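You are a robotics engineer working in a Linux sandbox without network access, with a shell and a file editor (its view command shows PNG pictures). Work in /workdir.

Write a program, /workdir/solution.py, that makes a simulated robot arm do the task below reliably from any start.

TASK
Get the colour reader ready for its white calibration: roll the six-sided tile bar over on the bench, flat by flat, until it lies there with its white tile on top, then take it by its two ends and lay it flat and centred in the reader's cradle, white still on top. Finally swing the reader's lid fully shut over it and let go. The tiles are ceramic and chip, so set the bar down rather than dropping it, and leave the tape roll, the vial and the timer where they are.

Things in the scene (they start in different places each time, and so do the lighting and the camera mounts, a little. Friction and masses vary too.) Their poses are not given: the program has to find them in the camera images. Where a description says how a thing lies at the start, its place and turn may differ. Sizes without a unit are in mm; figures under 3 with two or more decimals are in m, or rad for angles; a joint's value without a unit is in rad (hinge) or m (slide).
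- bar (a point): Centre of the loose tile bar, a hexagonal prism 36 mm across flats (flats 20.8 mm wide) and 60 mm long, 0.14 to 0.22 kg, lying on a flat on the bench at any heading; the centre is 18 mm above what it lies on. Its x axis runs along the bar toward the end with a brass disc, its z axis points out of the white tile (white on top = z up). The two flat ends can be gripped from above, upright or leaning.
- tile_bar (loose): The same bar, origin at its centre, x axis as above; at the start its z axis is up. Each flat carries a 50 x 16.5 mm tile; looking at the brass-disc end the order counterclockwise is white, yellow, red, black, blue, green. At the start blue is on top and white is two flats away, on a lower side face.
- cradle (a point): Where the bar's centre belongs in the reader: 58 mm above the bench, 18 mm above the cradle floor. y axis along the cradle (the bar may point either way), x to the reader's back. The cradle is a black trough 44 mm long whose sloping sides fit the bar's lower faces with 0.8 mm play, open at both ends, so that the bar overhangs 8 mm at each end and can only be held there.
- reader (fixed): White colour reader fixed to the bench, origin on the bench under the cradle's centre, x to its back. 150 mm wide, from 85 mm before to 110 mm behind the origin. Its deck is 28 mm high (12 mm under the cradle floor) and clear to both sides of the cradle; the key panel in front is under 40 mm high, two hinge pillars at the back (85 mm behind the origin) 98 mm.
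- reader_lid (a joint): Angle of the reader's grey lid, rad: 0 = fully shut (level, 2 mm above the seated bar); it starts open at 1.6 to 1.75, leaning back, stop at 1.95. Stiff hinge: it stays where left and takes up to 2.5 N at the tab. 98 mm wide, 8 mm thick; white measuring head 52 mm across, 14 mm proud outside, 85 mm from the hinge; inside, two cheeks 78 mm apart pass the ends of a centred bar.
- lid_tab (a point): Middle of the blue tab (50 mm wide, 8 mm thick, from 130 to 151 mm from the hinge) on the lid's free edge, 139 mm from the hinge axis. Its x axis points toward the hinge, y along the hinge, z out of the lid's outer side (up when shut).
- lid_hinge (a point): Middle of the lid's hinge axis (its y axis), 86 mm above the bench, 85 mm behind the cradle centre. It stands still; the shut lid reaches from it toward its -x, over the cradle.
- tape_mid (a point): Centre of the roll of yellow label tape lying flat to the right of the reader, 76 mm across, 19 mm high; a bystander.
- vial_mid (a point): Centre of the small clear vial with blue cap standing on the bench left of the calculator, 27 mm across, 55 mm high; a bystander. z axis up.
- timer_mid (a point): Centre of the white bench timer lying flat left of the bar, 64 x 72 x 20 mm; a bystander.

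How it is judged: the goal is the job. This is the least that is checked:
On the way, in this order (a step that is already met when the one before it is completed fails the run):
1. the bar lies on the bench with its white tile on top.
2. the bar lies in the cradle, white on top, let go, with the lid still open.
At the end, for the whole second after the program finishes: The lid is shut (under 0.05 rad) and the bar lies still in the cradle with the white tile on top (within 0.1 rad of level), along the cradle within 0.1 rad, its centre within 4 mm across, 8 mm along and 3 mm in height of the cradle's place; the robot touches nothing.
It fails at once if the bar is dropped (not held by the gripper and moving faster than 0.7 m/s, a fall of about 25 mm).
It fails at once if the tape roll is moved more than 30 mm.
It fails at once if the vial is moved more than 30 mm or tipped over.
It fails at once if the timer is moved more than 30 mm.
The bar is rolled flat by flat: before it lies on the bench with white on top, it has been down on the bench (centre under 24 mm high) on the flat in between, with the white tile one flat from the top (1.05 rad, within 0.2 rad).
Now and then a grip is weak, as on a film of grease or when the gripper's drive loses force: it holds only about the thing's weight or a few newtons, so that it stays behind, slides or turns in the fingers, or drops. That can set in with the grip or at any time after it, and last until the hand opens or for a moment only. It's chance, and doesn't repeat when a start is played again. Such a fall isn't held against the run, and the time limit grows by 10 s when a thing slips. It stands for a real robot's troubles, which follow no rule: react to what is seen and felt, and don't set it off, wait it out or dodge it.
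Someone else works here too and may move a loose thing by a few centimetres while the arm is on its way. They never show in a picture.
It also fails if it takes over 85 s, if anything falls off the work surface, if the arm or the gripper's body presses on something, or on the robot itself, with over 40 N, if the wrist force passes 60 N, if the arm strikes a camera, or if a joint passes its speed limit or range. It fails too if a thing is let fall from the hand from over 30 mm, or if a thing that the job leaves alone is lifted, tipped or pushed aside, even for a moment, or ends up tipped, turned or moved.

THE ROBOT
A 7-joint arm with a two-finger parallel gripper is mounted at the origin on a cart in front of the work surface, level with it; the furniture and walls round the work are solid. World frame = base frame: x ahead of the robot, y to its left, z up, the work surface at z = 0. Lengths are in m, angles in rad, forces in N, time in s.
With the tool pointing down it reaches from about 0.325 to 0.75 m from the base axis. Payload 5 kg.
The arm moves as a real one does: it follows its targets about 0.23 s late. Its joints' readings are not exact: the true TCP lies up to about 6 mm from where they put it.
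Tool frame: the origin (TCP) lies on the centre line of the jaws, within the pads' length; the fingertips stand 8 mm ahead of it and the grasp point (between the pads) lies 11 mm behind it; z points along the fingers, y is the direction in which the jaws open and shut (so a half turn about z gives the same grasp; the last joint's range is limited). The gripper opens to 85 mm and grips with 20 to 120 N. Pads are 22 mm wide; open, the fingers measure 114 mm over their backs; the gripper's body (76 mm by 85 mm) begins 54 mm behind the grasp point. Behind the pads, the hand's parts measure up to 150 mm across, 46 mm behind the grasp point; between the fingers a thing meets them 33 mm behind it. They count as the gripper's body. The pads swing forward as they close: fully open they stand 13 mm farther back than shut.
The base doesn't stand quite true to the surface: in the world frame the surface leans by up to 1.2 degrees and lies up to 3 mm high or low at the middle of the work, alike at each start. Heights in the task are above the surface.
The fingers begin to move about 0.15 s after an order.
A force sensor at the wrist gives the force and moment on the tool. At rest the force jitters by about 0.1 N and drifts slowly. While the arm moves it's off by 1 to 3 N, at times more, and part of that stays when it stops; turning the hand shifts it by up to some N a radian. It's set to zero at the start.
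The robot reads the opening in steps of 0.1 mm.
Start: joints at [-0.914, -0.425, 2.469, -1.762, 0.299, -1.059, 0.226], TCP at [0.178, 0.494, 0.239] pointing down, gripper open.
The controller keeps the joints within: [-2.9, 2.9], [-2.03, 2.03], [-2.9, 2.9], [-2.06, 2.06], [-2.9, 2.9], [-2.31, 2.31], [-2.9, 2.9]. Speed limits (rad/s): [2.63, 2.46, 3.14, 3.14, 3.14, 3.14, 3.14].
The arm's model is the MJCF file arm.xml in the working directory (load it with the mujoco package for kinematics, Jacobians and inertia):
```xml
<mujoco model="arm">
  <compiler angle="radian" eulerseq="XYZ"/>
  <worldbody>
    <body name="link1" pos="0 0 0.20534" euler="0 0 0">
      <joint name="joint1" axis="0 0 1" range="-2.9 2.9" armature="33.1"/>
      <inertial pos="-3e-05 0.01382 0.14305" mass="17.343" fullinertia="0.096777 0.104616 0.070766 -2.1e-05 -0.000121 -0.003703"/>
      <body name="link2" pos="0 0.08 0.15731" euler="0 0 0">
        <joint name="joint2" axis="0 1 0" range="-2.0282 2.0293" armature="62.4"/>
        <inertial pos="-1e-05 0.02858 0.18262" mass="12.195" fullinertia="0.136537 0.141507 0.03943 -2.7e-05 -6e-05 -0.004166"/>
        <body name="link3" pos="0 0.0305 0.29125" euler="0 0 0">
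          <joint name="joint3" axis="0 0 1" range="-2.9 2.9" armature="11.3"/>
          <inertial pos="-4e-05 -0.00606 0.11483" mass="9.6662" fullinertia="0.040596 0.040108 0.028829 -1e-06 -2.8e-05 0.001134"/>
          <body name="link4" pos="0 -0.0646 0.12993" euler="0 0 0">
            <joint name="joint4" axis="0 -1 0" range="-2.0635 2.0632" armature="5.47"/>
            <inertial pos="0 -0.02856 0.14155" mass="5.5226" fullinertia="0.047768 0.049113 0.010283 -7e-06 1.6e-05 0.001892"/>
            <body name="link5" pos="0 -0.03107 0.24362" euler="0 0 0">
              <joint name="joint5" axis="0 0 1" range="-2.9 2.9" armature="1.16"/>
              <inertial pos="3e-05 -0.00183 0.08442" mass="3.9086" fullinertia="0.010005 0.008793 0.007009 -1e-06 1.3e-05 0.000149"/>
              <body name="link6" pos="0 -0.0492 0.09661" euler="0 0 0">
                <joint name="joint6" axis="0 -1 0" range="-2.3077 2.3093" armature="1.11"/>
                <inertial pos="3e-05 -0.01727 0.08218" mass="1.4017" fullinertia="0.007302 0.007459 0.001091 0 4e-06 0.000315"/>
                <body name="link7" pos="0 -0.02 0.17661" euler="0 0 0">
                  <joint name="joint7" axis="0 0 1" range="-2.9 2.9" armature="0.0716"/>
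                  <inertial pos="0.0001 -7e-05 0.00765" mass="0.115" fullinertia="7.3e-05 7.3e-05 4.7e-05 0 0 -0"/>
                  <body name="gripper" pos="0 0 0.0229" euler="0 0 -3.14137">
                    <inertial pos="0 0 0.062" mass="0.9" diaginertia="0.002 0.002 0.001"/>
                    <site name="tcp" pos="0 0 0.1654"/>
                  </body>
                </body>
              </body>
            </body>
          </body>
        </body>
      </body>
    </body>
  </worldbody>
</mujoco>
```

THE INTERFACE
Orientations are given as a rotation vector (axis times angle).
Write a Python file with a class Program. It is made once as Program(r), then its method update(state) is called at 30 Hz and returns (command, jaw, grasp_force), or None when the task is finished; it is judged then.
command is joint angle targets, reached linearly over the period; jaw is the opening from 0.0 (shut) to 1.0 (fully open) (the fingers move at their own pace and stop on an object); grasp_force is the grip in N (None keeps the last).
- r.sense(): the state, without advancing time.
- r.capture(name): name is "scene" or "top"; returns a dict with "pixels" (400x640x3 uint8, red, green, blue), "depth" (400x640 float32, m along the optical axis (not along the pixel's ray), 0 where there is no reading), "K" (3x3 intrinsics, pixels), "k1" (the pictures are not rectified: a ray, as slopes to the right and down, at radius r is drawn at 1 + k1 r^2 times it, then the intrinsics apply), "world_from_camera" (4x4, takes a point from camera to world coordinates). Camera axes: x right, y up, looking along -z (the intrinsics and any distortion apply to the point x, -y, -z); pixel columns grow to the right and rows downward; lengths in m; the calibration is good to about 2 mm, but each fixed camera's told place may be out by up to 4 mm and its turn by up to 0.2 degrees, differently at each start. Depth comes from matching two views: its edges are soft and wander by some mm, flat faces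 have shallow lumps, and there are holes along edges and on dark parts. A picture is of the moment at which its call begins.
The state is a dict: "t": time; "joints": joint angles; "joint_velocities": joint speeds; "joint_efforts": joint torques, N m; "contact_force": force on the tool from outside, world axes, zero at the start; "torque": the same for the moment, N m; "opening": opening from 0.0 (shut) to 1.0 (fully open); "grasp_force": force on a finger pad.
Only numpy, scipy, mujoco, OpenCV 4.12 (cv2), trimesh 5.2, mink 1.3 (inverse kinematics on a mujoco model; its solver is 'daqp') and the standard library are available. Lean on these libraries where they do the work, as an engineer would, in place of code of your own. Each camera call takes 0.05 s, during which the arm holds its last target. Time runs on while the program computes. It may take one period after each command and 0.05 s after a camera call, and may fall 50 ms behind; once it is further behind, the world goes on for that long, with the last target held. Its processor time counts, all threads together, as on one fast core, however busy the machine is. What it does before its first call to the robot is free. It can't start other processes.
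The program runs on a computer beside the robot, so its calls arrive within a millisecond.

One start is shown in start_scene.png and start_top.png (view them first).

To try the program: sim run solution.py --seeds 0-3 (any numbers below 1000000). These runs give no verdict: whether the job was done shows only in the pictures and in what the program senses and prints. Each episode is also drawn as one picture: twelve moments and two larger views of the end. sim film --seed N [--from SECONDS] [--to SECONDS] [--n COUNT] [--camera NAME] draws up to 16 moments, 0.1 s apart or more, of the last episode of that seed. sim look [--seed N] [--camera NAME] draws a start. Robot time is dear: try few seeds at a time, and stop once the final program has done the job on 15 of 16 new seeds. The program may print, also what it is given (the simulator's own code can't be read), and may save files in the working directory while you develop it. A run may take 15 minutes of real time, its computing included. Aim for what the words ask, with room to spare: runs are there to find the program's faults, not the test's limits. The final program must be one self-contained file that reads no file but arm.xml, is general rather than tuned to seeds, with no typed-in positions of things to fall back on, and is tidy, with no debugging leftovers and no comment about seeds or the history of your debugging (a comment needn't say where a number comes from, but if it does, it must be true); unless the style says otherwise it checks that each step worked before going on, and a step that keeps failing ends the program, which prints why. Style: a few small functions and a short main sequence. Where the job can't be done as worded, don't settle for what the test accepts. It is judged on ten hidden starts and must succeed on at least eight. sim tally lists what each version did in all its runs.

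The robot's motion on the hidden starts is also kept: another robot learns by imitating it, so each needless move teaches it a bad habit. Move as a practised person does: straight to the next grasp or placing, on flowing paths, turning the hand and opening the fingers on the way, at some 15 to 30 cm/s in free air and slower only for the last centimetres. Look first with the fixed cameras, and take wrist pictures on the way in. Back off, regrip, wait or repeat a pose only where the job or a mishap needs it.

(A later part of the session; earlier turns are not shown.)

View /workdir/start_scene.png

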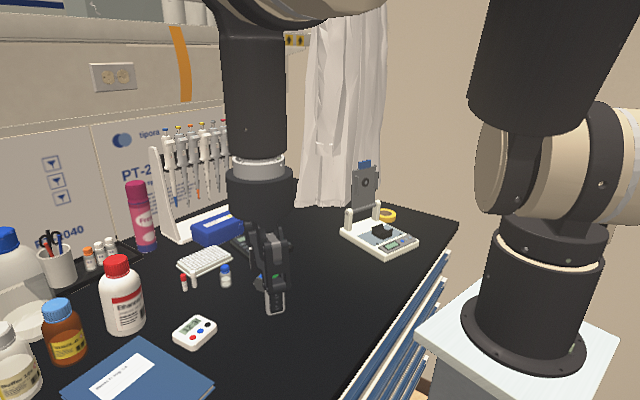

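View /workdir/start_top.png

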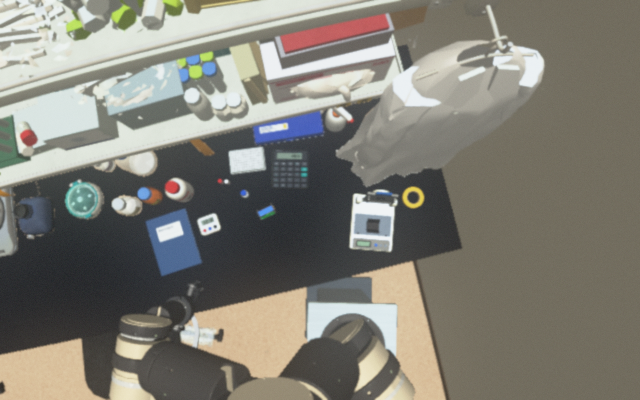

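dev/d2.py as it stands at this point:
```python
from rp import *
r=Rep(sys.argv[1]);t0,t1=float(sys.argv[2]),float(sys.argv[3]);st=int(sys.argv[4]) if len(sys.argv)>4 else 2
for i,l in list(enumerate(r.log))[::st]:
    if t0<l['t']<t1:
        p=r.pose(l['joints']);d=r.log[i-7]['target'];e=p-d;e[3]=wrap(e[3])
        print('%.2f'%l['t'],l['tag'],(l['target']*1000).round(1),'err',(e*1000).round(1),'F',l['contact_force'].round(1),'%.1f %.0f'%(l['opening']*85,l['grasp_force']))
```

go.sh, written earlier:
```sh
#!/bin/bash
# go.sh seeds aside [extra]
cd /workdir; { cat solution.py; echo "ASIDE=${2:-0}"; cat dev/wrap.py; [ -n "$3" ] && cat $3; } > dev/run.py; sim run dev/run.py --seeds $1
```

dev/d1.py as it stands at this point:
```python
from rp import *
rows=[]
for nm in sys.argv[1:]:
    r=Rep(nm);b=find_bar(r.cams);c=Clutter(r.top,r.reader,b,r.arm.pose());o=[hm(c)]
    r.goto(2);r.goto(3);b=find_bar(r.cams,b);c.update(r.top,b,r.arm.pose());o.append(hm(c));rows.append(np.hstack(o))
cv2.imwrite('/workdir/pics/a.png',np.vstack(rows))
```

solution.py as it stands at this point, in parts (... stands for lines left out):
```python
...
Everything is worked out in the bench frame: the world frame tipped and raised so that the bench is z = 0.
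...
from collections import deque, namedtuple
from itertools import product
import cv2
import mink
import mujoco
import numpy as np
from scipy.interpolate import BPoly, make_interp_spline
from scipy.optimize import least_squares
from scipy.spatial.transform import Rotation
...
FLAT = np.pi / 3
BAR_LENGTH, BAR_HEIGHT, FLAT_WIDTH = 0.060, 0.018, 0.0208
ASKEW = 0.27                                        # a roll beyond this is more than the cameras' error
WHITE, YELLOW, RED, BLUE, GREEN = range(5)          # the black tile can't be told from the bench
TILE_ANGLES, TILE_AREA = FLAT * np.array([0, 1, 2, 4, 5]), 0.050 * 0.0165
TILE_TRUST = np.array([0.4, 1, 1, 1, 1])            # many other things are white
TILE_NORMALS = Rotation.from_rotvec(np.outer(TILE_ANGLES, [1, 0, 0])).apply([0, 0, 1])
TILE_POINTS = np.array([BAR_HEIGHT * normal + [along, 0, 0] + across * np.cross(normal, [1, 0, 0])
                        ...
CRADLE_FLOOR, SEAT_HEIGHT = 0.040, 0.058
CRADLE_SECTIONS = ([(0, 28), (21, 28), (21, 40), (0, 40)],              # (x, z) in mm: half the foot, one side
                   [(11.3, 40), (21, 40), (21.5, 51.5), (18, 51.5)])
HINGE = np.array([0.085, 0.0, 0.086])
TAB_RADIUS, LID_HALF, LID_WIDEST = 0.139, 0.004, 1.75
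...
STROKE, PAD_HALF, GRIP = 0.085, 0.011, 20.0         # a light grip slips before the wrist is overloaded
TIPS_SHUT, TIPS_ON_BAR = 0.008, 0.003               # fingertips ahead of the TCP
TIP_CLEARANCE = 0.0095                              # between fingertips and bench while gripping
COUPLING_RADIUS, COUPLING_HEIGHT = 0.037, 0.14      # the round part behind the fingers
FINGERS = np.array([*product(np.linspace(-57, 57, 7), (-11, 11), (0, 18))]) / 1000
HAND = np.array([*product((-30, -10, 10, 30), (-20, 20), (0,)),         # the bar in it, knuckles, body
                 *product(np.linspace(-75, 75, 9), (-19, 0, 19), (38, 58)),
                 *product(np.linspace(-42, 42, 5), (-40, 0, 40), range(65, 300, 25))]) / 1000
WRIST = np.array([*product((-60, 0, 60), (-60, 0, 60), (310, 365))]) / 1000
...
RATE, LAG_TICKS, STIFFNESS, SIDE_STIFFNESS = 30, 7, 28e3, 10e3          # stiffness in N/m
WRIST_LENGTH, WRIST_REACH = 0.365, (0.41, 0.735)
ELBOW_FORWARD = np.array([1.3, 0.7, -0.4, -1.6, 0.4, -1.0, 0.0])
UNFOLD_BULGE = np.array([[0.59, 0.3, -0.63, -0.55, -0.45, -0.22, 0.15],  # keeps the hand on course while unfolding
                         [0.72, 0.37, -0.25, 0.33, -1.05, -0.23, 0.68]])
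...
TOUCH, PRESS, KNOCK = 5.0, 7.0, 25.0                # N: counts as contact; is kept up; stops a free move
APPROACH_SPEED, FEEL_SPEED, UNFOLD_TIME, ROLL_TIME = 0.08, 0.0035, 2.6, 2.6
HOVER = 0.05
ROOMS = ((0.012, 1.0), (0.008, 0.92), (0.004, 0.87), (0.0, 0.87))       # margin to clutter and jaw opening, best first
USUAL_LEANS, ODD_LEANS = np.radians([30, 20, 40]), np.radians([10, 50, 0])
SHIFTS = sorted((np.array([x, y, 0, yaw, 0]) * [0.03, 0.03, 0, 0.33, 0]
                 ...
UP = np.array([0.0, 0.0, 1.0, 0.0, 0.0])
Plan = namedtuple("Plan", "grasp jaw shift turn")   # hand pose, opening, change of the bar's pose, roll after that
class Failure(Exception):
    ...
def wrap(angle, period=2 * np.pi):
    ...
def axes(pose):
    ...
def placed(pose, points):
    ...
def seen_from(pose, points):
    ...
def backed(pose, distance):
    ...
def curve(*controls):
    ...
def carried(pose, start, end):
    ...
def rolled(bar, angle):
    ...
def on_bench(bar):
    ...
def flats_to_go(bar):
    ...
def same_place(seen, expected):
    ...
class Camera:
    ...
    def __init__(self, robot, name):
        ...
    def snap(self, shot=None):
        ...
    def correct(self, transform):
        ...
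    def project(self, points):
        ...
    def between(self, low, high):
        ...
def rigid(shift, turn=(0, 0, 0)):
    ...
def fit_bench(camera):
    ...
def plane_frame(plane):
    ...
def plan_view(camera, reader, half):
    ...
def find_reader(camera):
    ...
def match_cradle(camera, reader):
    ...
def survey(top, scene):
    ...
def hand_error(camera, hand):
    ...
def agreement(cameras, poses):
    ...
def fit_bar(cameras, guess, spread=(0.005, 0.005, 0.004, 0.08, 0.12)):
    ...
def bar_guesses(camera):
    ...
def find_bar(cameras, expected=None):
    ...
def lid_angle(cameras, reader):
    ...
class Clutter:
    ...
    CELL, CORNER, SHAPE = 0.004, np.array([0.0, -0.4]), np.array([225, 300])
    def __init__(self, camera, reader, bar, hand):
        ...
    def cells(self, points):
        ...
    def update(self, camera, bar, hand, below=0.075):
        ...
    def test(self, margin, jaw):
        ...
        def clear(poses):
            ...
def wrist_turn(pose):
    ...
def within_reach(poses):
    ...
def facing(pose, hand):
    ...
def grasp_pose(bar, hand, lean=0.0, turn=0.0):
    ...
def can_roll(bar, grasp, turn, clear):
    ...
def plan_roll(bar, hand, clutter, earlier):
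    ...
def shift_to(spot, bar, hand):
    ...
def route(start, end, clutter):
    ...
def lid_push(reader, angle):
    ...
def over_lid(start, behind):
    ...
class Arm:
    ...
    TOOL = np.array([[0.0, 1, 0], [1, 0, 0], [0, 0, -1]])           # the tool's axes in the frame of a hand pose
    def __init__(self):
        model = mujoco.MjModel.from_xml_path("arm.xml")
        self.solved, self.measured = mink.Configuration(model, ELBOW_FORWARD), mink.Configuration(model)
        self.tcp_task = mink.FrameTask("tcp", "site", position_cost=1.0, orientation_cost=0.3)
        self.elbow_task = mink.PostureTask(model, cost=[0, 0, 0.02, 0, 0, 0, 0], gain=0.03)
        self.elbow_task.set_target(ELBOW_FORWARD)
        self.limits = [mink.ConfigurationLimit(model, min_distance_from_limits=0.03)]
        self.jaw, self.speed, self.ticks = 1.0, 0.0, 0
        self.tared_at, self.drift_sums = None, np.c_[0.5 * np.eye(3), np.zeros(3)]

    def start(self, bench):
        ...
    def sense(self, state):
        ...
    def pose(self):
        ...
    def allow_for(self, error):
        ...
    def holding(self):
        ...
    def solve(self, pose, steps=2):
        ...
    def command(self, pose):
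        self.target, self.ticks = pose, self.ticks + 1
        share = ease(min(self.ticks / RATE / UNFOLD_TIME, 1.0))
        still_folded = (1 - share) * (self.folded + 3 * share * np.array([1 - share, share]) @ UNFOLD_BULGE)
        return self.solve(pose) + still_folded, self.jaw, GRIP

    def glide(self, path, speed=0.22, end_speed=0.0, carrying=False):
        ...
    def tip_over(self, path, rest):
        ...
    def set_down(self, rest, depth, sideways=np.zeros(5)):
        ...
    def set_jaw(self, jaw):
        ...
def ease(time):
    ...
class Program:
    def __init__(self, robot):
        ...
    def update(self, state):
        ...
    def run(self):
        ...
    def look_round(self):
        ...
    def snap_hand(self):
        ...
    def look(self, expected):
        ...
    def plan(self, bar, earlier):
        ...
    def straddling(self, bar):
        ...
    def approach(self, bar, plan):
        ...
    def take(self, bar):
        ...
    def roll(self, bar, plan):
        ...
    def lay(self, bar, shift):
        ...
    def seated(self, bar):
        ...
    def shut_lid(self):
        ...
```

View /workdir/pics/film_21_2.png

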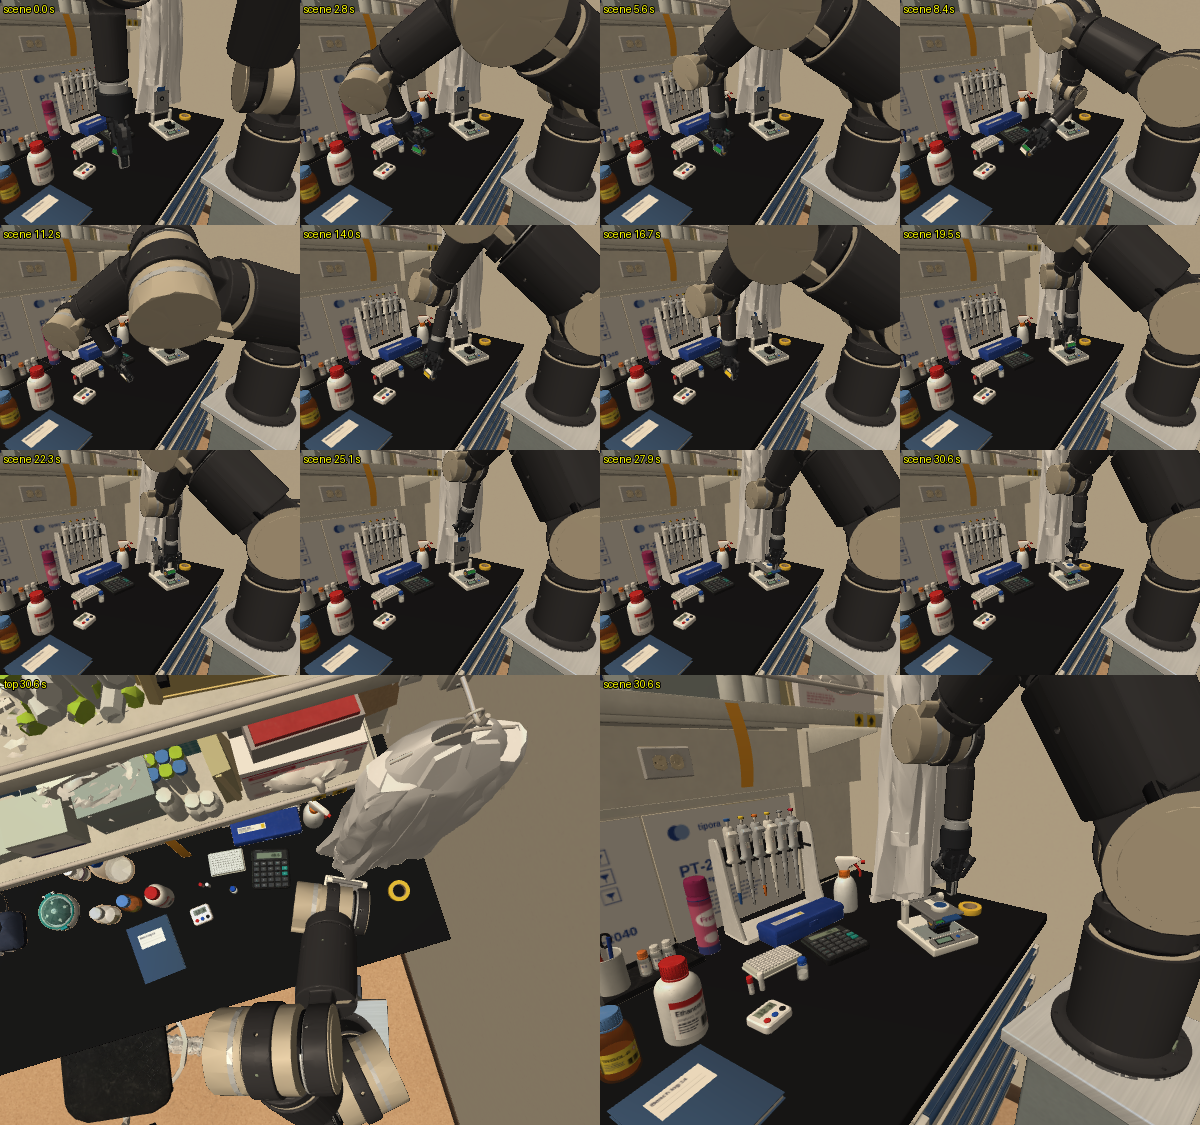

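```bash
cd /workdir/dev && cat rp.py && cat > d6.py <<'E'
from rp import *
rows=[]
for nm in sys.argv[1:]:
    r=Rep(nm);L=r.log;P=np.array([r.pose(l['joints']) for l in L]);t=np.array([l['t'] for l in L]);P[:,3]=np.unwrap(P[:,3])
    v=np.linalg.norm(np.gradient(P[:,:3],t,axis=0),axis=1);w=np.linalg.norm(np.gradient(P[:,3:],t,axis=0),axis=1);F=np.linalg.norm([l['contact_force'] for l in L],axis=1);o=np.array([l['opening'] for l in L])
    img=np.full((330,1400,3),255,np.uint8);sx=1380/t[-1]
    for k in range(7): cv2.line(img,(0,310-k*50),(1400,310-k*50),(220,220,220))
    for s in range(0,int(t[-1])+1,2): cv2.putText(img,str(s),(int(s*sx),326),0,.4,(0,0,0))
    for y,col in((v*500,(0,0,255)),(w*100,(255,0,0)),(F*5,(0,150,0)),(P[:,2]*1000,(0,0,0)),(o*100,(200,0,200))): cv2.polylines(img,[np.c_[t*sx,310-y].astype(np.int32)],False,col,1,cv2.LINE_AA)
    rows.append(img)
cv2.imwrite('/workdir/pics/a.png',np.vstack(rows))
E
python d6.py 14778
```

View /workdir/pics/a.png

```text
import sys,os;sys.path.insert(0,'/workdir');os.chdir('/workdir')
from common import pickle,np,cv2,fk,crop
from solution import *
class Rep:
    def __init__(s,name):
        s.D=pickle.load(open(f'/workdir/data/r{name}.pkl','rb'));s.shots=s.D['shots'];s.log=s.D['log']
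        s.cur={n:c for n,_,c in s.shots[:2]};s.top,s.scene=s.cams=Camera(s,'top'),Camera(s,'scene');s.bench,s.reader=survey(s.top,s.scene)
        s.arm=Arm();s.arm.sense(s.shots[0][1]);s.arm.start(s.bench);s.seat=s.reader+[0,0,SEAT_HEIGHT,-np.pi/2,0]
    def capture(s,n): return s.cur[n]
    def goto(s,i):
        n,st,c=s.shots[i];s.cur[n]=c;getattr(s,n).snap();s.arm.sense(st);s.arm.bench=s.D['bench'];return n,st['t']
    def pose(s,q): s.arm.sense({'joints':q,'opening':0,'contact_force':np.zeros(3)});s.arm.bench=s.D['bench'];return s.arm.pose()
def hm(c): return cv2.resize(cv2.applyColorMap(np.clip(c.heights[::-1,::-1]/.07*255,0,255).astype(np.uint8),cv2.COLORMAP_TURBO)[20:170,20:270],None,fx=3,fy=3,interpolation=0)
```

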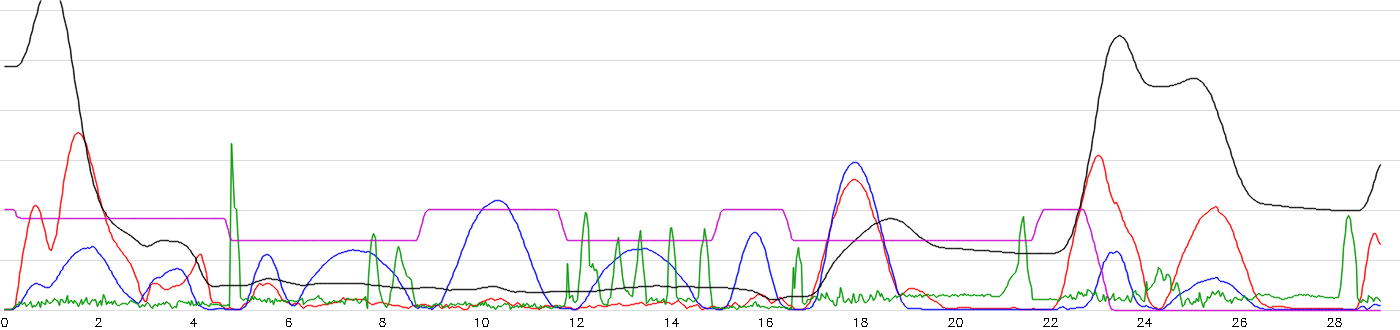

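```bash
cd /workdir/dev && python d2.py 14778 0 4.6 4; cat bulge2.py; cat mc.py
```

```text
0.10 take [ 181.5  495.4  243.1 -346.9  -12.2] err [-250.2  500.1   91.8 1419.7  -21.7] F [ 0.  -0.1 -0.1] 85.0 0
0.28 take [ 182.1  495.2  242.8 -345.6  -12.2] err [-250.2  500.1   84.4 1419.6  -21.6] F [-0.2 -0.1 -0.3] 85.0 0
0.42 take [ 184.6  493.8  241.2 -340.2  -12.5] err [ 1.   5.7  2.9 -1.9  3.3] F [-0.2  0.2 -1.6] 78.3 0
0.55 take [ 190.   491.   237.9 -328.3  -13.6] err [ 7.   1.7 15.5 -3.6 17.7] F [ 0.2  0.6 -0.1] 78.1 0
0.68 take [ 198.9  486.3  232.5 -308.7  -16.3] err [12.2 -3.  38.7 -2.9 45.5] F [0.4 0.3 0.3] 78.1 0
0.82 take [ 211.5  479.6  224.9 -280.8  -21.6] err [15.8 -9.  66.6 -3.6 79. ] F [ 0.1 -0.   1.7] 78.1 0
0.95 take [ 227.7  471.1  215.2 -244.9  -30.4] err [ 16.8 -15.   91.   -5.7 107.5] F [-0.4 -0.1  1.1] 78.1 0
1.08 take [ 247.1  460.9  203.7 -202.   -43.6] err [ 15.1 -18.5 105.4  -7.6 123. ] F [-0.1 -1.2  0.8] 78.1 0
1.22 take [ 269.1  449.5  190.8 -153.5  -61.4] err [ 11.  -18.  105.7  -9.6 120.1] F [-0.9 -1.3  1. ] 78.1 0
1.35 take [ 292.9  437.1  176.9 -100.9  -84. ] err [  5.9 -11.3  94.1 -13.8 103.7] F [-1.2 -0.6 -0.8] 78.1 0
1.48 take [ 317.5  424.3  162.6  -46.4 -110.8] err [  1.2  -1.2  72.8 -22.3  74.9] F [ 1.1 -0.3 -1.5] 78.1 0
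1.62 take [ 342.1  411.5  148.3    8.1 -141. ] err [ -1.7   9.5  46.6 -33.8  38.7] F [ 1.   0.5 -1.1] 78.1 0
1.75 take [ 365.9  399.1  134.4   60.6 -173.4] err [ -1.8  18.3  21.1 -44.1   0.6] F [ 0.1 -0.7 -0.8] 78.1 0
1.88 take [ 388.   387.6  121.4  109.3 -206.5] err [  0.4  24.3   1.1 -48.4 -34.1] F [0.4 0.6 0.8] 78.1 0
2.02 take [ 407.7  377.2  109.6  153.  -238.6] err [  3.9  27.1 -10.7 -43.9 -63.5] F [-0.9  1.7 -0.6] 78.1 0
2.15 take [ 424.7  368.1   99.1  190.4 -268.3] err [  6.2  28.6 -15.2 -33.8 -79.7] F [-0.1  0.7 -0.6] 78.1 0
2.28 take [ 438.8  360.5   90.   221.3 -294.5] err [  6.6  27.9 -14.5 -21.2 -83.5] F [ 1.5  0.7 -0.4] 78.1 0
2.42 take [ 450.   354.3   82.2  245.8 -316.4] err [  5.   24.8 -11.4 -10.7 -75. ] F [-0.8  1.7  0.2] 78.1 0
2.55 take [ 458.6  349.2   75.3  264.5 -334.2] err [  2.3  19.7  -7.6  -4.6 -57.1] F [-0.6  0.9  0.4] 78.1 0
2.68 take [ 465.   344.9   68.3  277.8 -347.5] err [ -0.6  13.7  -4.2  -3.1 -35.5] F [-0.6  0.8 -0. ] 78.1 0
2.92 take [ 466.1  348.5   66.4  275.7 -323.8] err [  0.7   3.8  -5.6   3.7 -18. ] F [ 0.3  1.1 -0.3] 78.1 0
3.05 take [ 468.7  345.2   66.8  270.6 -286.5] err [-3.8  7.8 -2.   1.2  3.8] F [-0.1  0.8 -0. ] 78.1 0
3.18 take [ 471.7  341.3   67.1  264.6 -243. ] err [-2.2  1.5 -1.8  3.6 -2.4] F [0.2 0.7 0.1] 78.1 0
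3.32 take [ 475.1  336.8   67.2  257.8 -193.3] err [-0.   1.2  1.3  1.  -1.8] F [0.5 0.5 0.4] 78.1 0
3.45 take [ 478.9  332.    66.7  250.3 -139.3] err [ 0.9  0.6  2.4 -0.3 -3.4] F [-0.2  1.5  0.2] 78.1 0
3.58 take [482.7 327.   64.9 242.8 -84.4] err [ 0.5  0.6  1.8  0.2 -5.4] F [0.4 1.  0.6] 78.1 0
3.72 take [486.1 322.6  59.7 235.9 -34.6] err [ 0.4  0.7  1.9  0.3 -6.7] F [-0.1  0.3  0.4] 78.1 0
3.85 take [488.1 320.   48.4 232.   -6.5] err [ 0.9  0.8  2.7 -0.4 -7.5] F [-0.2  0.9  1.5] 78.1 0
3.98 take [488.5 319.5  36.8 231.2  -0.7] err [ 2.1  0.6  4.3 -2.7 -9. ] F [1.  1.3 0.2] 78.1 0
4.12 take [488.5 319.5  28.8 231.1  -0. ] err [ 3.3 -0.3  6.8 -5.  -5.4] F [ 0.  -0.1  1.1] 78.1 0
4.25 take [488.5 319.5  24.4 231.1  -0. ] err [ 0.8 -0.2  3.5 -1.6 -2.8] F [0.7 0.9 0. ] 78.1 0
4.38 take [488.5 319.5  23.1 231.1  -0. ] err [-1.9 -0.4 -0.7  1.  -3. ] F [-0.1  0.7 -0.3] 78.1 0
import sys,os;sys.path.insert(0,'/workdir');os.chdir('/workdir')
from common import fk,np,_d
import solution as S
from solution import *
q0=np.array([-0.914, -0.425, 2.469, -1.762, 0.299, -1.059, 0.226])
class Free:
    def test(s,m): return lambda p:True
rng=np.random.default_rng(0);runs=[]
while len(runs)<24:
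    arm=Arm();arm.start({'joints':q0,'contact_force':np.zeros(3)},np.eye(4))
    bar=np.array([rng.uniform(.4,.48),rng.uniform(.22,.4),.018,rng.uniform(-3.14,3.14),2*FLAT])
    p=plan_roll(bar,arm.target,Free());Q=[];P=[]
    for c in arm.glide(route(arm.target,backed(p.grasp,HOVER),Free()),end_speed=.08,at_least=UNFOLD_TIME): Q.append(arm.solved.q.copy());P.append(arm.target)
    runs.append((np.array(Q),np.array(P),arm.folded))
print(arm.folded,[len(r[0]) for r in runs])
def cmd(x,Q,F):
    t=np.minimum(np.arange(1,len(Q)+1)/30/UNFOLD_TIME,1);s=(t*t*(3-2*t))[:,None]
    return Q+(1-s)*(F+3*s*np.c_[1-s,s]@x.reshape(2,7))
def f(x):
    r=[]
    for Q,P,F in runs:
        C=cmd(x,Q,F)[2::4];P=P[2::4];T=[fk(q)+(_d.xpos[6]+np.outer([0,.12],_d.xmat[6].reshape(3,3)[:,1]),) for q in C];W=np.array([t[2] for t in T]);r+=[12*np.maximum(0,.125-np.hypot(np.maximum(0,(.68-.25*W[...,1]-W[...,0])*.97),np.maximum(0,.54-W[...,2]))).ravel()];X=np.array([t[0] for t in T])
        r+=[(X-P[:,:3]).ravel()*1.5,np.diff(X,2,axis=0).ravel()*12,np.diff(X,axis=0).ravel()*3,np.array([Rotation.from_matrix(t[1]@(axes(p)@Arm.TOOL).T).as_rotvec() for t,p in zip(T,P)]).ravel()*.6,np.maximum(-1.96-C[:,3],0)*20]
    return np.concatenate(r)
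x=least_squares(f,np.zeros(14)).x.round(2);print(x.reshape(2,7).tolist())
for Q,P,F in runs[:1]:
    C=cmd(x,Q,F)
    for q,p in zip(C[::5],P[::5]): t=fk(q);print(q,t[0],p,t[1][:,2],_d.xpos[6])
    print(np.abs(np.diff(C,axis=0)).max(0)*30, np.linalg.norm(np.diff([fk(q)[0] for q in C],axis=0),axis=1)[::4]*30)
import sys,os,time;sys.path.insert(0,'/workdir');os.chdir('/workdir')
from common import fk,np,_d
import solution as S
from solution import *
from multiprocessing import Pool
q0=np.array([-0.914, -0.425, 2.469, -1.762, 0.299, -1.059, 0.226])
class Cam:
    def snap(s): pass
class Clut(Clutter):
    def update(s,*a,**k): pass
class P(Program):
    def __init__(s,seed):
        s.rng=np.random.default_rng(seed);s.arm=Arm();s.robot=s;s.top=s.scene=Cam();s.cameras=[];s.steps=s.run();s.plans=[];s.tp=0
    def sense(s): return s.arm.state
    def look_round(s):
        r=s.rng;s.reader=np.array([r.uniform(.40,.53),r.uniform(-.09,.04),0,r.uniform(-.28,.28),0]);s.arm.start(np.eye(4))
        s.seat=np.r_[s.reader[:2],SEAT_HEIGHT,s.reader[3]-np.pi/2,0]
        bar=np.array([r.uniform(.38,.50),r.uniform(.19,.41),.018,r.uniform(-3.14,3.14),2*FLAT]);s.bar0=s.free_spot=bar
        s.clutter=c=Clut(None,s.reader,bar,None)
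        X,Y=np.meshgrid(np.arange(225)*.004+.002,np.arange(300)*.004-.398,indexing='ij')
        def put(m,h): c.heights[m]=np.maximum(c.heights[m],h)
        while True:
            v=r.uniform([.545,.36],[.585,.42]);t=r.uniform([.4,.46],[.49,.53])
            if np.hypot(*(v-bar[:2]))>.066 and np.hypot(*(t-bar[:2]))>.11: break
        put(np.hypot(X-v[0],Y-v[1])<.016,.055);put(np.hypot(X-t[0],Y-t[1])<.043,.02);put((X>.555)&(X<.69)&(Y>.17)&(Y<.3),.024)
        put(np.hypot(X-.52,Y-.62)<.04,.17);put(np.hypot(X-.57,Y-.475)<.022,.045);put((X>.6)&(X<.7)&(Y>.33)&(Y<.46),.016);put((X>.71)&(Y>.13)&(Y<.38),.06);put((X>.25)&(X<.45)&(Y>.55)&(Y<.7),.012)
        L=seen_from(np.r_[s.reader[:2],0,s.reader[3],0],np.dstack([X,Y,0*X]));put((L[...,0]>-.085)&(L[...,0]<.11)&(abs(L[...,1])<.075),.03);put((abs(L[...,0])<.022)&(abs(L[...,1])<.022),.052)
        return bar
    def look(s,e):
        return e;yield
    def plan(s,b,e=None):
        t=time.process_time();p=super().plan(b,e);s.tp=max(s.tp,time.process_time()-t);return p
    def roll(s,b,p):
        s.plans.append((p.shift,p.grasp[4]));return (yield from super().roll(b,p))
    def shut_lid(s):
        s.lid=True;yield from super().shut_lid()
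S.find_bar=lambda c,e:e
def tip(s,path,rest):
    for p in path: yield s.command(p)
def down(s,rest,depth,sideways=0):
    for p in range(20): yield s.command(s.target)
    s.speed=0;return True
Arm.tip_over=tip;Arm.set_down=down;S.fit_bar=lambda c,g,spread:(g,1);S.hand_error=lambda c,h:np.zeros(3);HAND_POINTS=np.vstack([FINGERS,HAND,WRIST])
def one(seed):
    p=P(seed);p.lid=False;n=[0]
    def la(c,r): n[0]+=1;return None if n[0]==1 else 0.
    S.lid_angle=la
    st={'joints':q0,'contact_force':np.zeros(3),'opening':1.,'grasp_force':0};Q=[q0];E=[];lidc=9;op=1.;cl=9;W=[]
    while (c:=p.update(st)) is not None:
        op=float(np.clip(op+(.053 if c[1] else -.053),0 if p.lid else 60/85,1))
        st=dict(st,joints=c[0],opening=op,grasp_force=22*(op<.71));Q.append(c[0].copy())
        x=fk(c[0])[0];W.append([_d.xpos[6]+k*_d.xmat[6].reshape(3,3)[:,1] for k in (0,.12)]+[(_d.xpos[5]+_d.xpos[4])/2])
        if len(Q)>80:
            E.append(np.linalg.norm(x-p.arm.target[:3]))
            H=HAND_POINTS if not p.lid else np.vstack([HAND_POINTS[HAND_POINTS[:,2]>.03],[[a,b,c] for a in(-.014,.014) for b in(-.011,.011) for c in (-.008,.005,.02)]])
            pts=H@axes(p.arm.target).T+p.arm.target[:3];L=seen_from(np.r_[placed(p.reader,HINGE),p.reader[3],0],pts)
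            if not p.lid or (len(Q)-p.l0<p.nover):
                for a in(1.6,1.75):
                    rad=-L[:,0]*np.cos(a)+L[:,2]*np.sin(a);nor=L[:,0]*np.sin(a)+L[:,2]*np.cos(a)
                    for r0,r1,w,n0,n1 in((-.086,.012,.072,-.012,.012),(0,.13,.049,-.004,.004),(.13,.151,.025,-.004,.004),(.06,.11,.045,-.02,.018)):
                        d=np.sqrt(np.maximum(np.maximum(r0-rad,rad-r1),0)**2+np.maximum(abs(L[:,1])-w,0)**2+np.maximum(np.maximum(n0-nor,nor-n1),0)**2).min()
                        if p.lid: lidc=min(lidc,d)
                        else: cl=min(cl,d)
            if not p.lid: p.l0=len(Q);p.nover=55
    Q=np.array(Q);V=np.abs(np.diff(Q,axis=0))*30;W=np.array(W)
    if not E: return (seed,'FAIL',p.bar0)
    sh=np.hypot(np.maximum(0,(.68-.25*W[...,1]-W[...,0])*.97),np.maximum(0,.54-W[...,2])).min(1)-.065;shelf=sh[:p.l0].min();shelfl=sh[p.l0:].min();tsh=sh.argmin()/30
    return dict(seed=seed,done=p.lid,T=len(Q)/30,v=V.max(),vj=V.max(0).argmax(),vt=V.max(1).argmax()/30,acc=np.abs(np.diff(Q,2,axis=0)).max()*900,err=max(E)*1000,q7=abs(Q[:,6]).max(),q4=abs(Q[:,3]).max(),q6=abs(Q[:,5]).min(),q3=Q[80:,2].min(),q3x=Q[80:,2].max(),shift=np.hypot(*p.plans[0][0][:2])*1000,turn=p.plans[0][0][3],lean=abs(p.plans[0][1])*57.3,shift2=np.abs(p.plans[-1][0]).max(),tp=p.tp,cl=cl*1000,lidc=lidc*1000,shelf=shelf*1000,shelfl=shelfl*1000,tsh=tsh)
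if __name__=='__main__':
    R=Pool(4).map(one,range(int(sys.argv[1])));print([r for r in R if type(r)==tuple or not r['done']]);R=[r for r in R if type(r)==dict]
    for k in list(R[0])[2:]: print(k,np.percentile([r[k] for r in R],[0,5,50,75,95,100]))
    print('moved',np.mean([r['shift']>0 or r['turn']!=0 for r in R]))
    for r in R:
        if r['v']>2.2 or r['err']>1.5 or r['q7']>2.8 or r['cl']<8 or r['acc']>20 or r['shelf']<25: print({k:round(float(v),2) for k,v in r.items()})
```

```bash
cd /workdir && python - <<'E'
s=open('solution.py').read()
s=s.replace("""        self.limits = [mink.ConfigurationLimit(model, min_distance_from_limits=0.03)]
""","""        self.limits = [mink.ConfigurationLimit(model, min_distance_from_limits=0.03)]
        self.joint_range = model.jnt_range.T * 0.99
""")
s=s.replace("return self.solve(pose) + still_folded, self.jaw, GRIP","return np.clip(self.solve(pose) + still_folded, *self.joint_range), self.jaw, GRIP")
open('solution.py','w').write(s)
E
cat > dev/f1.py <<'E'
_P2 = Program
class Program(_P2):
    rolls = 0; t_drop = None
    def roll(s, b, p):
        s.rolls += 1; return (yield from super().roll(b, p))
    def fault(s, st, c):
        if s.tag.startswith('roll.') and s.rolls == 1 and c[1] == 0: return c[0], 0.735, c[2]
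        if s.tag == 'lay' and s.t_drop is None and s.arm.target[2] > 0.045: s.t_drop = st['t']; s.say('INJECT drop')
        if s.t_drop is not None and st['t'] < s.t_drop + 0.3 and c[1] == 0: return c[0], 0.735, c[2]
        return c
E
dev/go.sh 3 0 dev/f1.py
```

```text
seed 3: ran (45.02 s, 0.32 s of it while the program computed)
  peaks (forces smoothed over 0.04 s; joint_speed as a share of its limit): {'wrist_N': 25.59, 'joint_speed': 0.63}; upsets: ['tile_bar was moved 25 mm at 1.7 s']
  printed:
    held [469, -64, 98, 4710, 5] seen-exp ([5, -3, 0, 18, 74], array([52., 89., 82.]))
    log 70127
      0.1 reader [469, -75, 33] bar [433, 290, 18, 4012, 2094] z0 -1
      2.9   look [420, 312, 18, 3999, 2094] diff [-13, 22, 0, -13, 0] [292. 339. 336.]
      2.9   hand error [0, 0, 0]
      3.9   look [419, 311, 18, 4015, 2094] diff [-1, -1, 0, 16, 0] [62. 92. 87.]
      4.3 roll shift [0, 0, 0, 0, 0] lean 30 jaw 1.0
      7.0   tip_over None 2.6s maxF 12 touch 0.04 shift [ 0.   0.  -2.9]
      9.4   set_down False 2.5s maxF 1 touch 0.00 shift [ 0.   0.  -8.8]
     11.6   look [419, 311, 18, 4031, 2094] diff [-16, 13, 0, 32, 1047] [142. 148. 148.]
     12.2   look [419, 311, 18, 4032, 2094] diff [0, -1, 0, 1, 0] [65. 89. 83.]
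     12.7 roll shift [0, 0, 0, 0, 0] lean 30 jaw 1.0
     15.2   tip_over None 2.6s maxF 16 touch 0.52 shift [0. 0. 2.]
     15.4   set_down True 0.1s maxF 21 touch 1.00 shift [0.  0.  0.4]
     17.5   look [437, 296, 18, 4022, 1047] diff [1, -2, 0, -9, 0] [ 75. 129. 115.]
     17.9 roll shift [0, 0, 0, 0, 0] lean 30 jaw 1.0
     20.6   tip_over None 2.6s maxF 19 touch 0.33 shift [0. 0. 3.]
     20.7   set_down True 0.2s maxF 17 touch 1.00 shift [0.  0.  0.3]
     22.2   look [454, 283, 18, 4057, 0] diff [3, -2, 0, 27, 0] [198. 213. 209.]
     22.6 lay
     23.2 INJECT drop
     23.8   glide cut [460, 105, 69, -1896, 0] open 51.8 [-0.1  0.8 -0.8]
     24.3   look [439, 224, 18, 4048, 0] diff None [171. 207. 205.]
     24.3   laid (along, across, z) [-300, -20, -40]
     25.4   look [439, 224, 18, 4049, 0] diff [0, 0, 0, 0, 0] [167. 203. 203.]
     25.4   hand error [-3, 3, 0]
     26.4   look [439, 224, 18, 4058, 0] diff [0, 0, 0, 9, 0] [169. 205. 205.]
     26.8 lay
     27.6   glide cut [446, 161, 54, -2089, 0] open 55.1 [-0.3  0.9 -2.4]
     28.0   look [437, 208, 18, 4108, 0] diff None [159. 197. 196.]
     28.0   laid (along, across, z) [-284, -24, -40]
     28.8   look [437, 208, 18, 4110, 0] diff [0, 0, 0, 1, 0] [166. 200. 198.]
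     28.8   hand error [0, 0, 0]
     29.8   look [436, 208, 18, 4120, 0] diff [0, 0, 0, 10, 0] [165. 201. 198.]
     30.2 lay
     35.1   set_down True 2.0s maxF 18 touch 0.08 shift [-0.3 -0.  -5.8]
     35.4   look [470, -76, 57, 4803, 8] diff [1, -1, -1, 58, 8] [47. 74. 69.]
     35.4   laid (along, across, z) [1, 1, -1]
     35.4 lid 1.6766788471289094
     42.8   set_down True 2.8s maxF 18 touch 0.06 shift [ 0.   0.  -8.7]
     43.5 DONE lid 0.017134611043288128
seed 3 drawn, picture: /workdir/pics/film_22_3.png
1 run
```

```bash
cd /workdir/dev && python d2.py 70127 26.3 28.6 1; python d2.py 70127 22.4 24.4 2; cd ..; sim tally | tail -3
```

```bash
cd /workdir && sim film --seed 3 --from 26.5 --to 28.2 --n 12 --camera scene
```

```text
26.32 take [  439.3   224.     12.5 -2234.4     0. ] err [-0.5 -0.5  1.3  0.  -0.3] F [ 0.5 -2.4 -0.7] 85.0 0
26.35 take [  439.3   224.     12.5 -2234.4     0. ] err [-0.4 -0.4  1.3 -0.  -0.3] F [-0.1 -2.  -0.6] 85.0 0
26.48 take [  439.3   224.     12.5 -2234.4     0. ] err [-0.1 -0.2 -0.  -0.1 -0. ] F [-0.  -2.2 -0.5] 85.0 0
26.52 take [  439.3   224.     12.5 -2234.4     0. ] err [ 0.  -0.1  0.4 -0.   0.1] F [-0.4 -2.1 -0.5] 85.0 0
26.55 take [  439.3   224.     12.5 -2234.4     0. ] err [ 0.1  0.   0.7 -0.   0.1] F [-0.2 -2.1 -0.4] 85.0 0
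26.58 take [  439.3   224.     12.5 -2234.4     0. ] err [0.2 0.1 0.9 0.  0.2] F [-0.4 -2.1 -0.3] 85.0 0
26.62 take [  439.3   224.     12.5 -2234.4     0. ] err [0.3 0.2 1.  0.1 0.3] F [ 0.1 -2.1 -0.4] 83.6 0
26.65 take [  439.3   224.     12.5 -2234.4     0. ] err [0.3 0.3 1.  0.1 0.3] F [-0.3 -2.2 -0.5] 79.4 0
26.68 take [  439.3   224.     12.5 -2234.4     0. ] err [0.3 0.3 0.9 0.1 0.3] F [-0.1 -2.1 -0.3] 75.1 0
26.72 take [  439.3   224.     12.5 -2234.4     0. ] err [0.3 0.3 0.9 0.2 0.3] F [-0.  -2.1 -0.3] 70.6 0
26.75 take [  439.3   224.     12.5 -2234.4     0. ] err [0.3 0.3 0.8 0.2 0.3] F [-0.  -2.1 -0.3] 66.0 0
26.78 take [  439.3   224.     12.5 -2234.4     0. ] err [0.3 0.3 0.7 0.2 0.2] F [ 0.  -1.9 -0.4] 61.2 0
26.82 lay [  439.3   224.     12.5 -2234.4     0. ] err [0.3 0.3 0.7 0.2 0.3] F [-0.1  0.2 20.9] 59.4 20
26.85 lay [  439.3   224.     12.6 -2234.4     0. ] err [0.3 0.3 0.7 0.2 0.3] F [-1.4  0.8 24.6] 59.4 21
26.88 lay [  439.3   224.     12.9 -2234.4     0. ] err [0.3 0.3 0.7 0.1 0.3] F [-1.5  0.7 25.2] 59.4 21
26.92 lay [  439.3   224.     13.3 -2234.3     0. ] err [0.3 0.3 0.7 0.1 0.3] F [-1.5  0.6 25.3] 59.4 21
26.95 lay [  439.3   223.9    14.1 -2234.2     0. ] err [0.3 0.3 0.7 0.1 0.3] F [-1.5  0.6 25.2] 59.4 21
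26.98 lay [  439.3   223.9    15.2 -2234.      0. ] err [0.3 0.3 0.7 0.1 0.2] F [ 0.9 -1.5  1.9] 59.3 24
27.02 lay [  439.3   223.7    16.7 -2233.7     0. ] err [0.2 0.2 0.6 0.1 0.2] F [-0.1 -2.4 -0.8] 59.3 24
27.05 lay [  439.3   223.3    18.5 -2232.8     0. ] err [0.2 0.2 0.6 0.1 0.1] F [ 0.3 -2.3  0.9] 59.3 25
27.08 lay [  439.4   222.7    20.8 -2231.4     0. ] err [0.2 0.2 0.5 0.1 0.1] F [ 0.1 -2.4 -1.1] 59.4 16
27.12 lay [  439.5   221.8    23.4 -2229.2     0. ] err [0.2 0.2 0.2 0.  0.1] F [ 0.2 -2.2 -1.5] 59.6 13
27.15 lay [  439.6   220.2    26.3 -2225.6     0. ] err [ 0.   0.2 -0.1 -0.2 -0.1] F [ 0.2 -2.2 -1.9] 59.6 13
27.18 lay [  439.9   218.     29.3 -2220.5     0. ] err [-0.4  0.1 -0.4  0.  -0.6] F [-0.1 -2.4 -2.3] 59.6 12
27.22 lay [  440.2   215.1    32.4 -2213.7     0. ] err [-0.8 -0.2 -0.8  0.8 -1.2] F [-0.2 -2.  -2.4] 59.6 12
27.25 lay [  440.5   211.5    35.4 -2205.3     0. ] err [-1.1 -0.4 -1.2  1.4 -1.6] F [-0.4 -1.1 -2.5] 59.6 12
27.28 lay [  441.    207.2    38.2 -2195.2     0. ] err [-1.2 -0.6 -1.5  1.7 -1.7] F [-0.7 -1.1 -2.2] 59.6 11
27.32 lay [  441.5   202.2    40.9 -2183.6     0. ] err [-1.3 -0.8 -1.7  3.3 -1.5] F [-0.8 -1.3 -1.9] 59.6 10
27.35 lay [  442.    196.6    43.5 -2170.7     0. ] err [-1.2 -0.9 -1.9  4.8 -1.2] F [-0.8 -1.  -1.5] 59.6 9
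27.38 lay [  442.6   190.5    45.8 -2156.4     0. ] err [-1.1 -0.8 -2.1  6.  -0.9] F [-0.2 -0.9 -1.1] 59.6 8
27.42 lay [  443.3   183.9    48.  -2141.      0. ] err [-1.  -0.6 -2.2  6.9 -0.6] F [ 0.  -0.8 -1.7] 59.6 7
27.45 lay [  444.    176.8    50.1 -2124.5     0. ] err [-0.8 -0.2 -2.1  7.3 -0.3] F [ 0.  -0.7 -1.9] 59.4 8
27.48 lay [  444.8   169.3    52.1 -2107.      0. ] err [-0.5  0.4 -2.   7.  -0.1] F [ 0.  -1.1 -1.9] 59.2 11
27.52 lay [  445.6   161.3    53.9 -2088.5     0. ] err [-0.3  1.1 -1.7  6.3  0.2] F [-0.8 -1.  -3.3] 58.8 12
27.55 lay [  445.6   161.3    53.9 -2088.5     0. ] err [ 0.1  1.6 -1.3  5.1  0.8] F [-0.5 -1.3 -2.3] 55.1 0
27.58 lay [  445.6   161.3    53.9 -2088.5     0. ] err [ 0.4  2.  -0.9  3.7  1.5] F [ 0.6 -2.  -2.3] 50.1 0
27.62 lay [  445.6   161.3    53.9 -2088.5     0. ] err [ 0.7  2.5 -0.5  2.1  2. ] F [ 1.9 -2.5 -0.8] 45.0 0
27.65 lay [  445.6   161.3    53.9 -2088.5     0. ] err [ 0.9  3.1 -0.2 -0.7  2.4] F [-0.1 -2.6 -0.6] 39.9 0
27.68 lay [  445.6   161.3    53.9 -2088.5     0. ] err [ 1.1  4.3  0.1 -7.5  2.6] F [-0.1 -4.2  0.3] 34.7 0
27.72 lay [  445.6   161.3    53.9 -2088.5     0. ] err [  1.3   6.5   0.2 -17.9   2.8] F [ 0.1 -3.9  1.6] 33.4 0
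27.75 lay [  445.6   161.3    53.9 -2088.5     0. ] err [  1.4  10.    0.1 -31.1   3.2] F [-0.7 -3.1  0.5] 37.9 0
27.78 lay [  445.6   161.3    53.9 -2088.5     0. ] err [  2.2   6.5   1.5 -26.9   3.6] F [-0.5 -3.9  0.2] 42.8 0
27.82 lay [  445.6   161.3    53.9 -2088.5     0. ] err [  2.8   4.    2.5 -23.2   3.9] F [ 0.2 -3.6  0.6] 47.7 0
27.85 lay [  445.6   161.3    53.9 -2088.5     0. ] err [  3.    2.4   3.  -19.5   4. ] F [ 0.3 -3.   0.2] 52.7 0
27.88 lay [  445.6   161.3    53.9 -2088.5     0. ] err [  2.8   1.4   3.  -15.8   3.7] F [ 0.3 -2.6 -0. ] 57.5 0
27.92 lay [  445.6   161.3    53.9 -2088.5     0. ] err [  2.4   1.    2.6 -12.1   3.1] F [ 0.4 -2.2 -0.4] 62.3 0
27.95 lay [  445.6   161.3    53.9 -2088.5     0. ] err [ 1.7  0.9  1.9 -8.7  2.2] F [ 0.2 -2.4 -0.6] 67.1 0
27.98 take [  445.6   161.3    54.  -2088.6     0. ] err [ 1.   0.9  1.2 -5.9  1.3] F [ 0.5 -2.6 -0.9] 71.7 0
28.12 take [  445.6   161.4    54.2 -2088.6     0. ] err [-1.   0.4 -1.2  0.3 -1.1] F [-0.2 -2.4 -0.7] 84.9 0
28.15 take [  445.6   161.5    54.7 -2088.8     0. ] err [-1.1  0.3 -1.4  0.7 -1.3] F [-0.1 -2.1 -0.8] 85.0 0
28.18 take [  445.5   162.     55.6 -2089.7     0. ] err [-1.2  0.2 -1.4  1.1 -1.3] F [-0.  -2.  -0.6] 85.0 0
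28.22 take [  445.2   163.1    56.6 -2091.8     0. ] err [-1.1  0.3 -1.4  1.4 -1.3] F [-0.2 -2.  -0.5] 85.0 0
28.25 take [  444.9   164.8    57.5 -2094.9     0. ] err [-1.1  0.3 -1.2  1.5 -1.1] F [-0.  -2.4 -0.7] 85.0 0
28.28 take [  444.5   167.1    58.5 -2099.1     0. ] err [-0.9  0.4 -1.   1.6 -0.9] F [ 0.  -2.2 -0.5] 85.0 0
28.32 take [  444.    169.8    59.5 -2104.1     0. ] err [-0.8  0.4 -0.8  1.7 -0.7] F [ 0.2 -2.1 -0.7] 85.0 0
28.35 take [  443.4   172.9    60.6 -2109.8     0. ] err [-0.9  0.5 -0.6  0.6 -0.9] F [ 0.1 -2.3 -0.2] 85.0 0
28.38 take [  442.7   176.3    61.8 -2116.      0. ] err [-1.1  0.6 -0.6 -1.3 -1.5] F [ 0.  -2.3 -0.5] 85.0 0
28.42 take [  442.    179.9    63.1 -2122.7     0. ] err [-1.4  0.6 -0.8 -3.1 -1.9] F [ 0.3 -2.2 -0.3] 85.0 0
28.45 take [  441.3   183.6    64.5 -2129.6     0. ] err [-1.3  0.3 -0.9 -4.4 -2. ] F [ 0.3 -2.  -1.1] 85.0 0
28.48 take [  440.6   187.4    65.9 -2136.5     0. ] err [-1.  -0.1 -0.8 -5.1 -1.6] F [-0.1 -2.1 -0.6] 85.0 0
28.52 take [  439.8   191.1    67.2 -2143.4     0. ] err [-0.5 -0.5 -0.6 -5.1 -1.1] F [ 0.4 -1.6 -0.7] 85.0 0
28.55 take [  439.1   194.8    68.5 -2150.1     0. ] err [-0.1 -0.8 -0.4 -4.6 -0.7] F [ 0.3 -2.5 -1. ] 85.0 0
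28.58 take [  438.4   198.3    69.4 -2156.6     0. ] err [ 0.2 -1.1 -0.2 -3.4 -0.3] F [-0.  -2.5 -1.3] 85.0 0
22.45 take [  451.6   285.     12.5 -2252.3     0. ] err [-2.9  2.1  0.  -1.4 -2.4] F [-0.7 -2.4  0. ] 79.4 0
22.52 take [  451.6   285.     12.5 -2252.3     0. ] err [-2.4  1.3  0.  -2.8 -0.6] F [-0.3 -2.5 -0.3] 70.6 0
22.58 take [  451.6   285.     12.5 -2252.3     0. ] err [-2.5  1.4 -0.  -2.8 -0.3] F [-0.3 -2.5 -0.3] 61.2 0
22.65 lay [  451.6   285.     12.6 -2252.3     0. ] err [-2.5  1.8  0.2 -2.1 -0.1] F [ 0.1 -2.5 -1.8] 59.3 22
22.72 lay [  451.6   285.     13.2 -2252.2     0. ] err [-2.7  2.3  0.2 -1.9 -0.3] F [-0.2 -2.2 -2.3] 59.3 22
22.78 lay [  451.6   284.8    14.8 -2252.      0. ] err [-3.   2.5  0.2 -1.3 -0.4] F [-0.  -2.2 -2.5] 59.3 22
22.85 lay [  451.6   284.4    17.7 -2251.1     0. ] err [-3.1  2.6  0.2 -0.8 -0.3] F [-0.1 -2.  -2.5] 59.3 22
22.92 lay [  451.7   283.     21.9 -2248.3     0. ] err [-3.3  2.5  0.2 -0.5 -0.2] F [-0.3 -2.  -2.5] 59.3 22
22.98 lay [  451.8   279.7    27.2 -2241.8     0. ] err [-3.2  2.4 -0.  -0.1  0.3] F [ 0.1 -2.1 -2.8] 59.3 22
23.05 lay [  452.1   273.9    32.7 -2230.3     0. ] err [-3.2  2.1 -0.4  0.9  0.8] F [ 0.2 -2.  -2.9] 59.3 22
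23.12 lay [  452.5   265.5    37.8 -2213.7     0. ] err [-3.6  1.7 -0.9  1.7  0.4] F [-0.3 -1.6 -3.3] 59.3 22
23.18 lay [  453.1   254.8    42.5 -2192.5     0. ] err [-3.8  1.7 -1.5  3.9  0.3] F [-0.  -1.6 -1.9] 59.3 22
23.25 lay [  453.7   242.     46.6 -2167.1     0. ] err [-3.8  2.2 -1.9  5.   0.4] F [ 0.1 -1.1 -2.7] 59.3 22
23.32 lay [  454.4   227.4    50.3 -2138.2     0. ] err [-3.6  3.1 -1.8  4.6  0.4] F [ 1.2 -1.8 -2.1] 59.3 22
23.38 lay [  455.2   211.2    53.6 -2106.      0. ] err [-3.7  4.2 -1.3  3.  -0.2] F [ 0.2 -1.7 -2.4] 59.3 22
23.45 lay [  456.1   193.7    56.7 -2071.2     0. ] err [-3.5  5.3 -0.7  1.1 -0.3] F [ 0.1 -0.5 -0.6] 62.3 0
23.52 lay [  457.    175.     59.6 -2034.2     0. ] err [-3.1  6.4 -0.3 -0.9  0.1] F [-0.1 -2.  -0.2] 62.5 0
23.58 lay [  458.    155.5    62.5 -1995.6     0. ] err [-3.   7.3  0.1 -2.9  0.2] F [-0.3 -2.  -1.5] 62.5 0
23.65 lay [  459.    135.5    65.2 -1955.9     0. ] err [-2.8  8.1  0.3 -4.9  0.2] F [ 0.7 -1.6  0.3] 62.5 0
23.72 lay [  460.    115.2    67.9 -1915.7     0. ] err [-2.7  8.8  0.5 -6.8  0.4] F [-0.  -1.6 -1.1] 61.1 0
23.78 lay [  460.5   105.1    69.3 -1895.5     0. ] err [-2.5  9.5  0.7 -8.6  0.5] F [-0.1 -1.3 -0.8] 51.8 0
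23.85 lay [  460.5   105.1    69.3 -1895.5     0. ] err [ -2.4  10.    0.9 -10.4   0.7] F [ 0.4 -0.4 -1.3] 41.9 0
23.92 lay [  460.5   105.1    69.3 -1895.5     0. ] err [ -2.1  11.3   1.1 -19.5   1.2] F [ 0.5 -1.5  0.4] 31.9 0
23.98 lay [  460.5   105.1    69.3 -1895.5     0. ] err [ -1.7  16.9   1.1 -42.7   2.5] F [-0.  -3.7 -0.5] 35.3 0
24.05 lay [  460.5   105.1    69.3 -1895.5     0. ] err [ -0.8   8.1   2.9 -31.6   3.9] F [ 1.5 -2.5  0.3] 45.0 0
24.12 lay [  460.5   105.1    69.3 -1895.5     0. ] err [ -0.7   4.3   3.3 -21.8   4.2] F [-0.  -2.2 -0.4] 54.9 0
24.18 lay [  460.5   105.1    69.3 -1895.5     0. ] err [ -1.5   3.7   2.5 -12.3   3.2] F [-0.1 -1.7 -0.4] 64.6 0
24.25 take [  460.5   105.1    69.3 -1895.6     0. ] err [-2.6  4.2  1.2 -5.   1.2] F [ 0.3 -1.3 -0.4] 73.7 0
version 8, dev/run.py: 1 runs, on seeds 2; peak wrist force 20 N, highest fall 0 mm, largest shift of a thing to be left alone 0 mm
version 9, dev/run.py: 1 runs, on seeds 3; peak wrist force 26 N, highest fall 12 mm, largest shift of a thing to be left alone 0 mm
The program as it stands hasn't run.
```

```text
picture: /workdir/pics/part_0_3.png
```

View /workdir/pics/part_0_3.png

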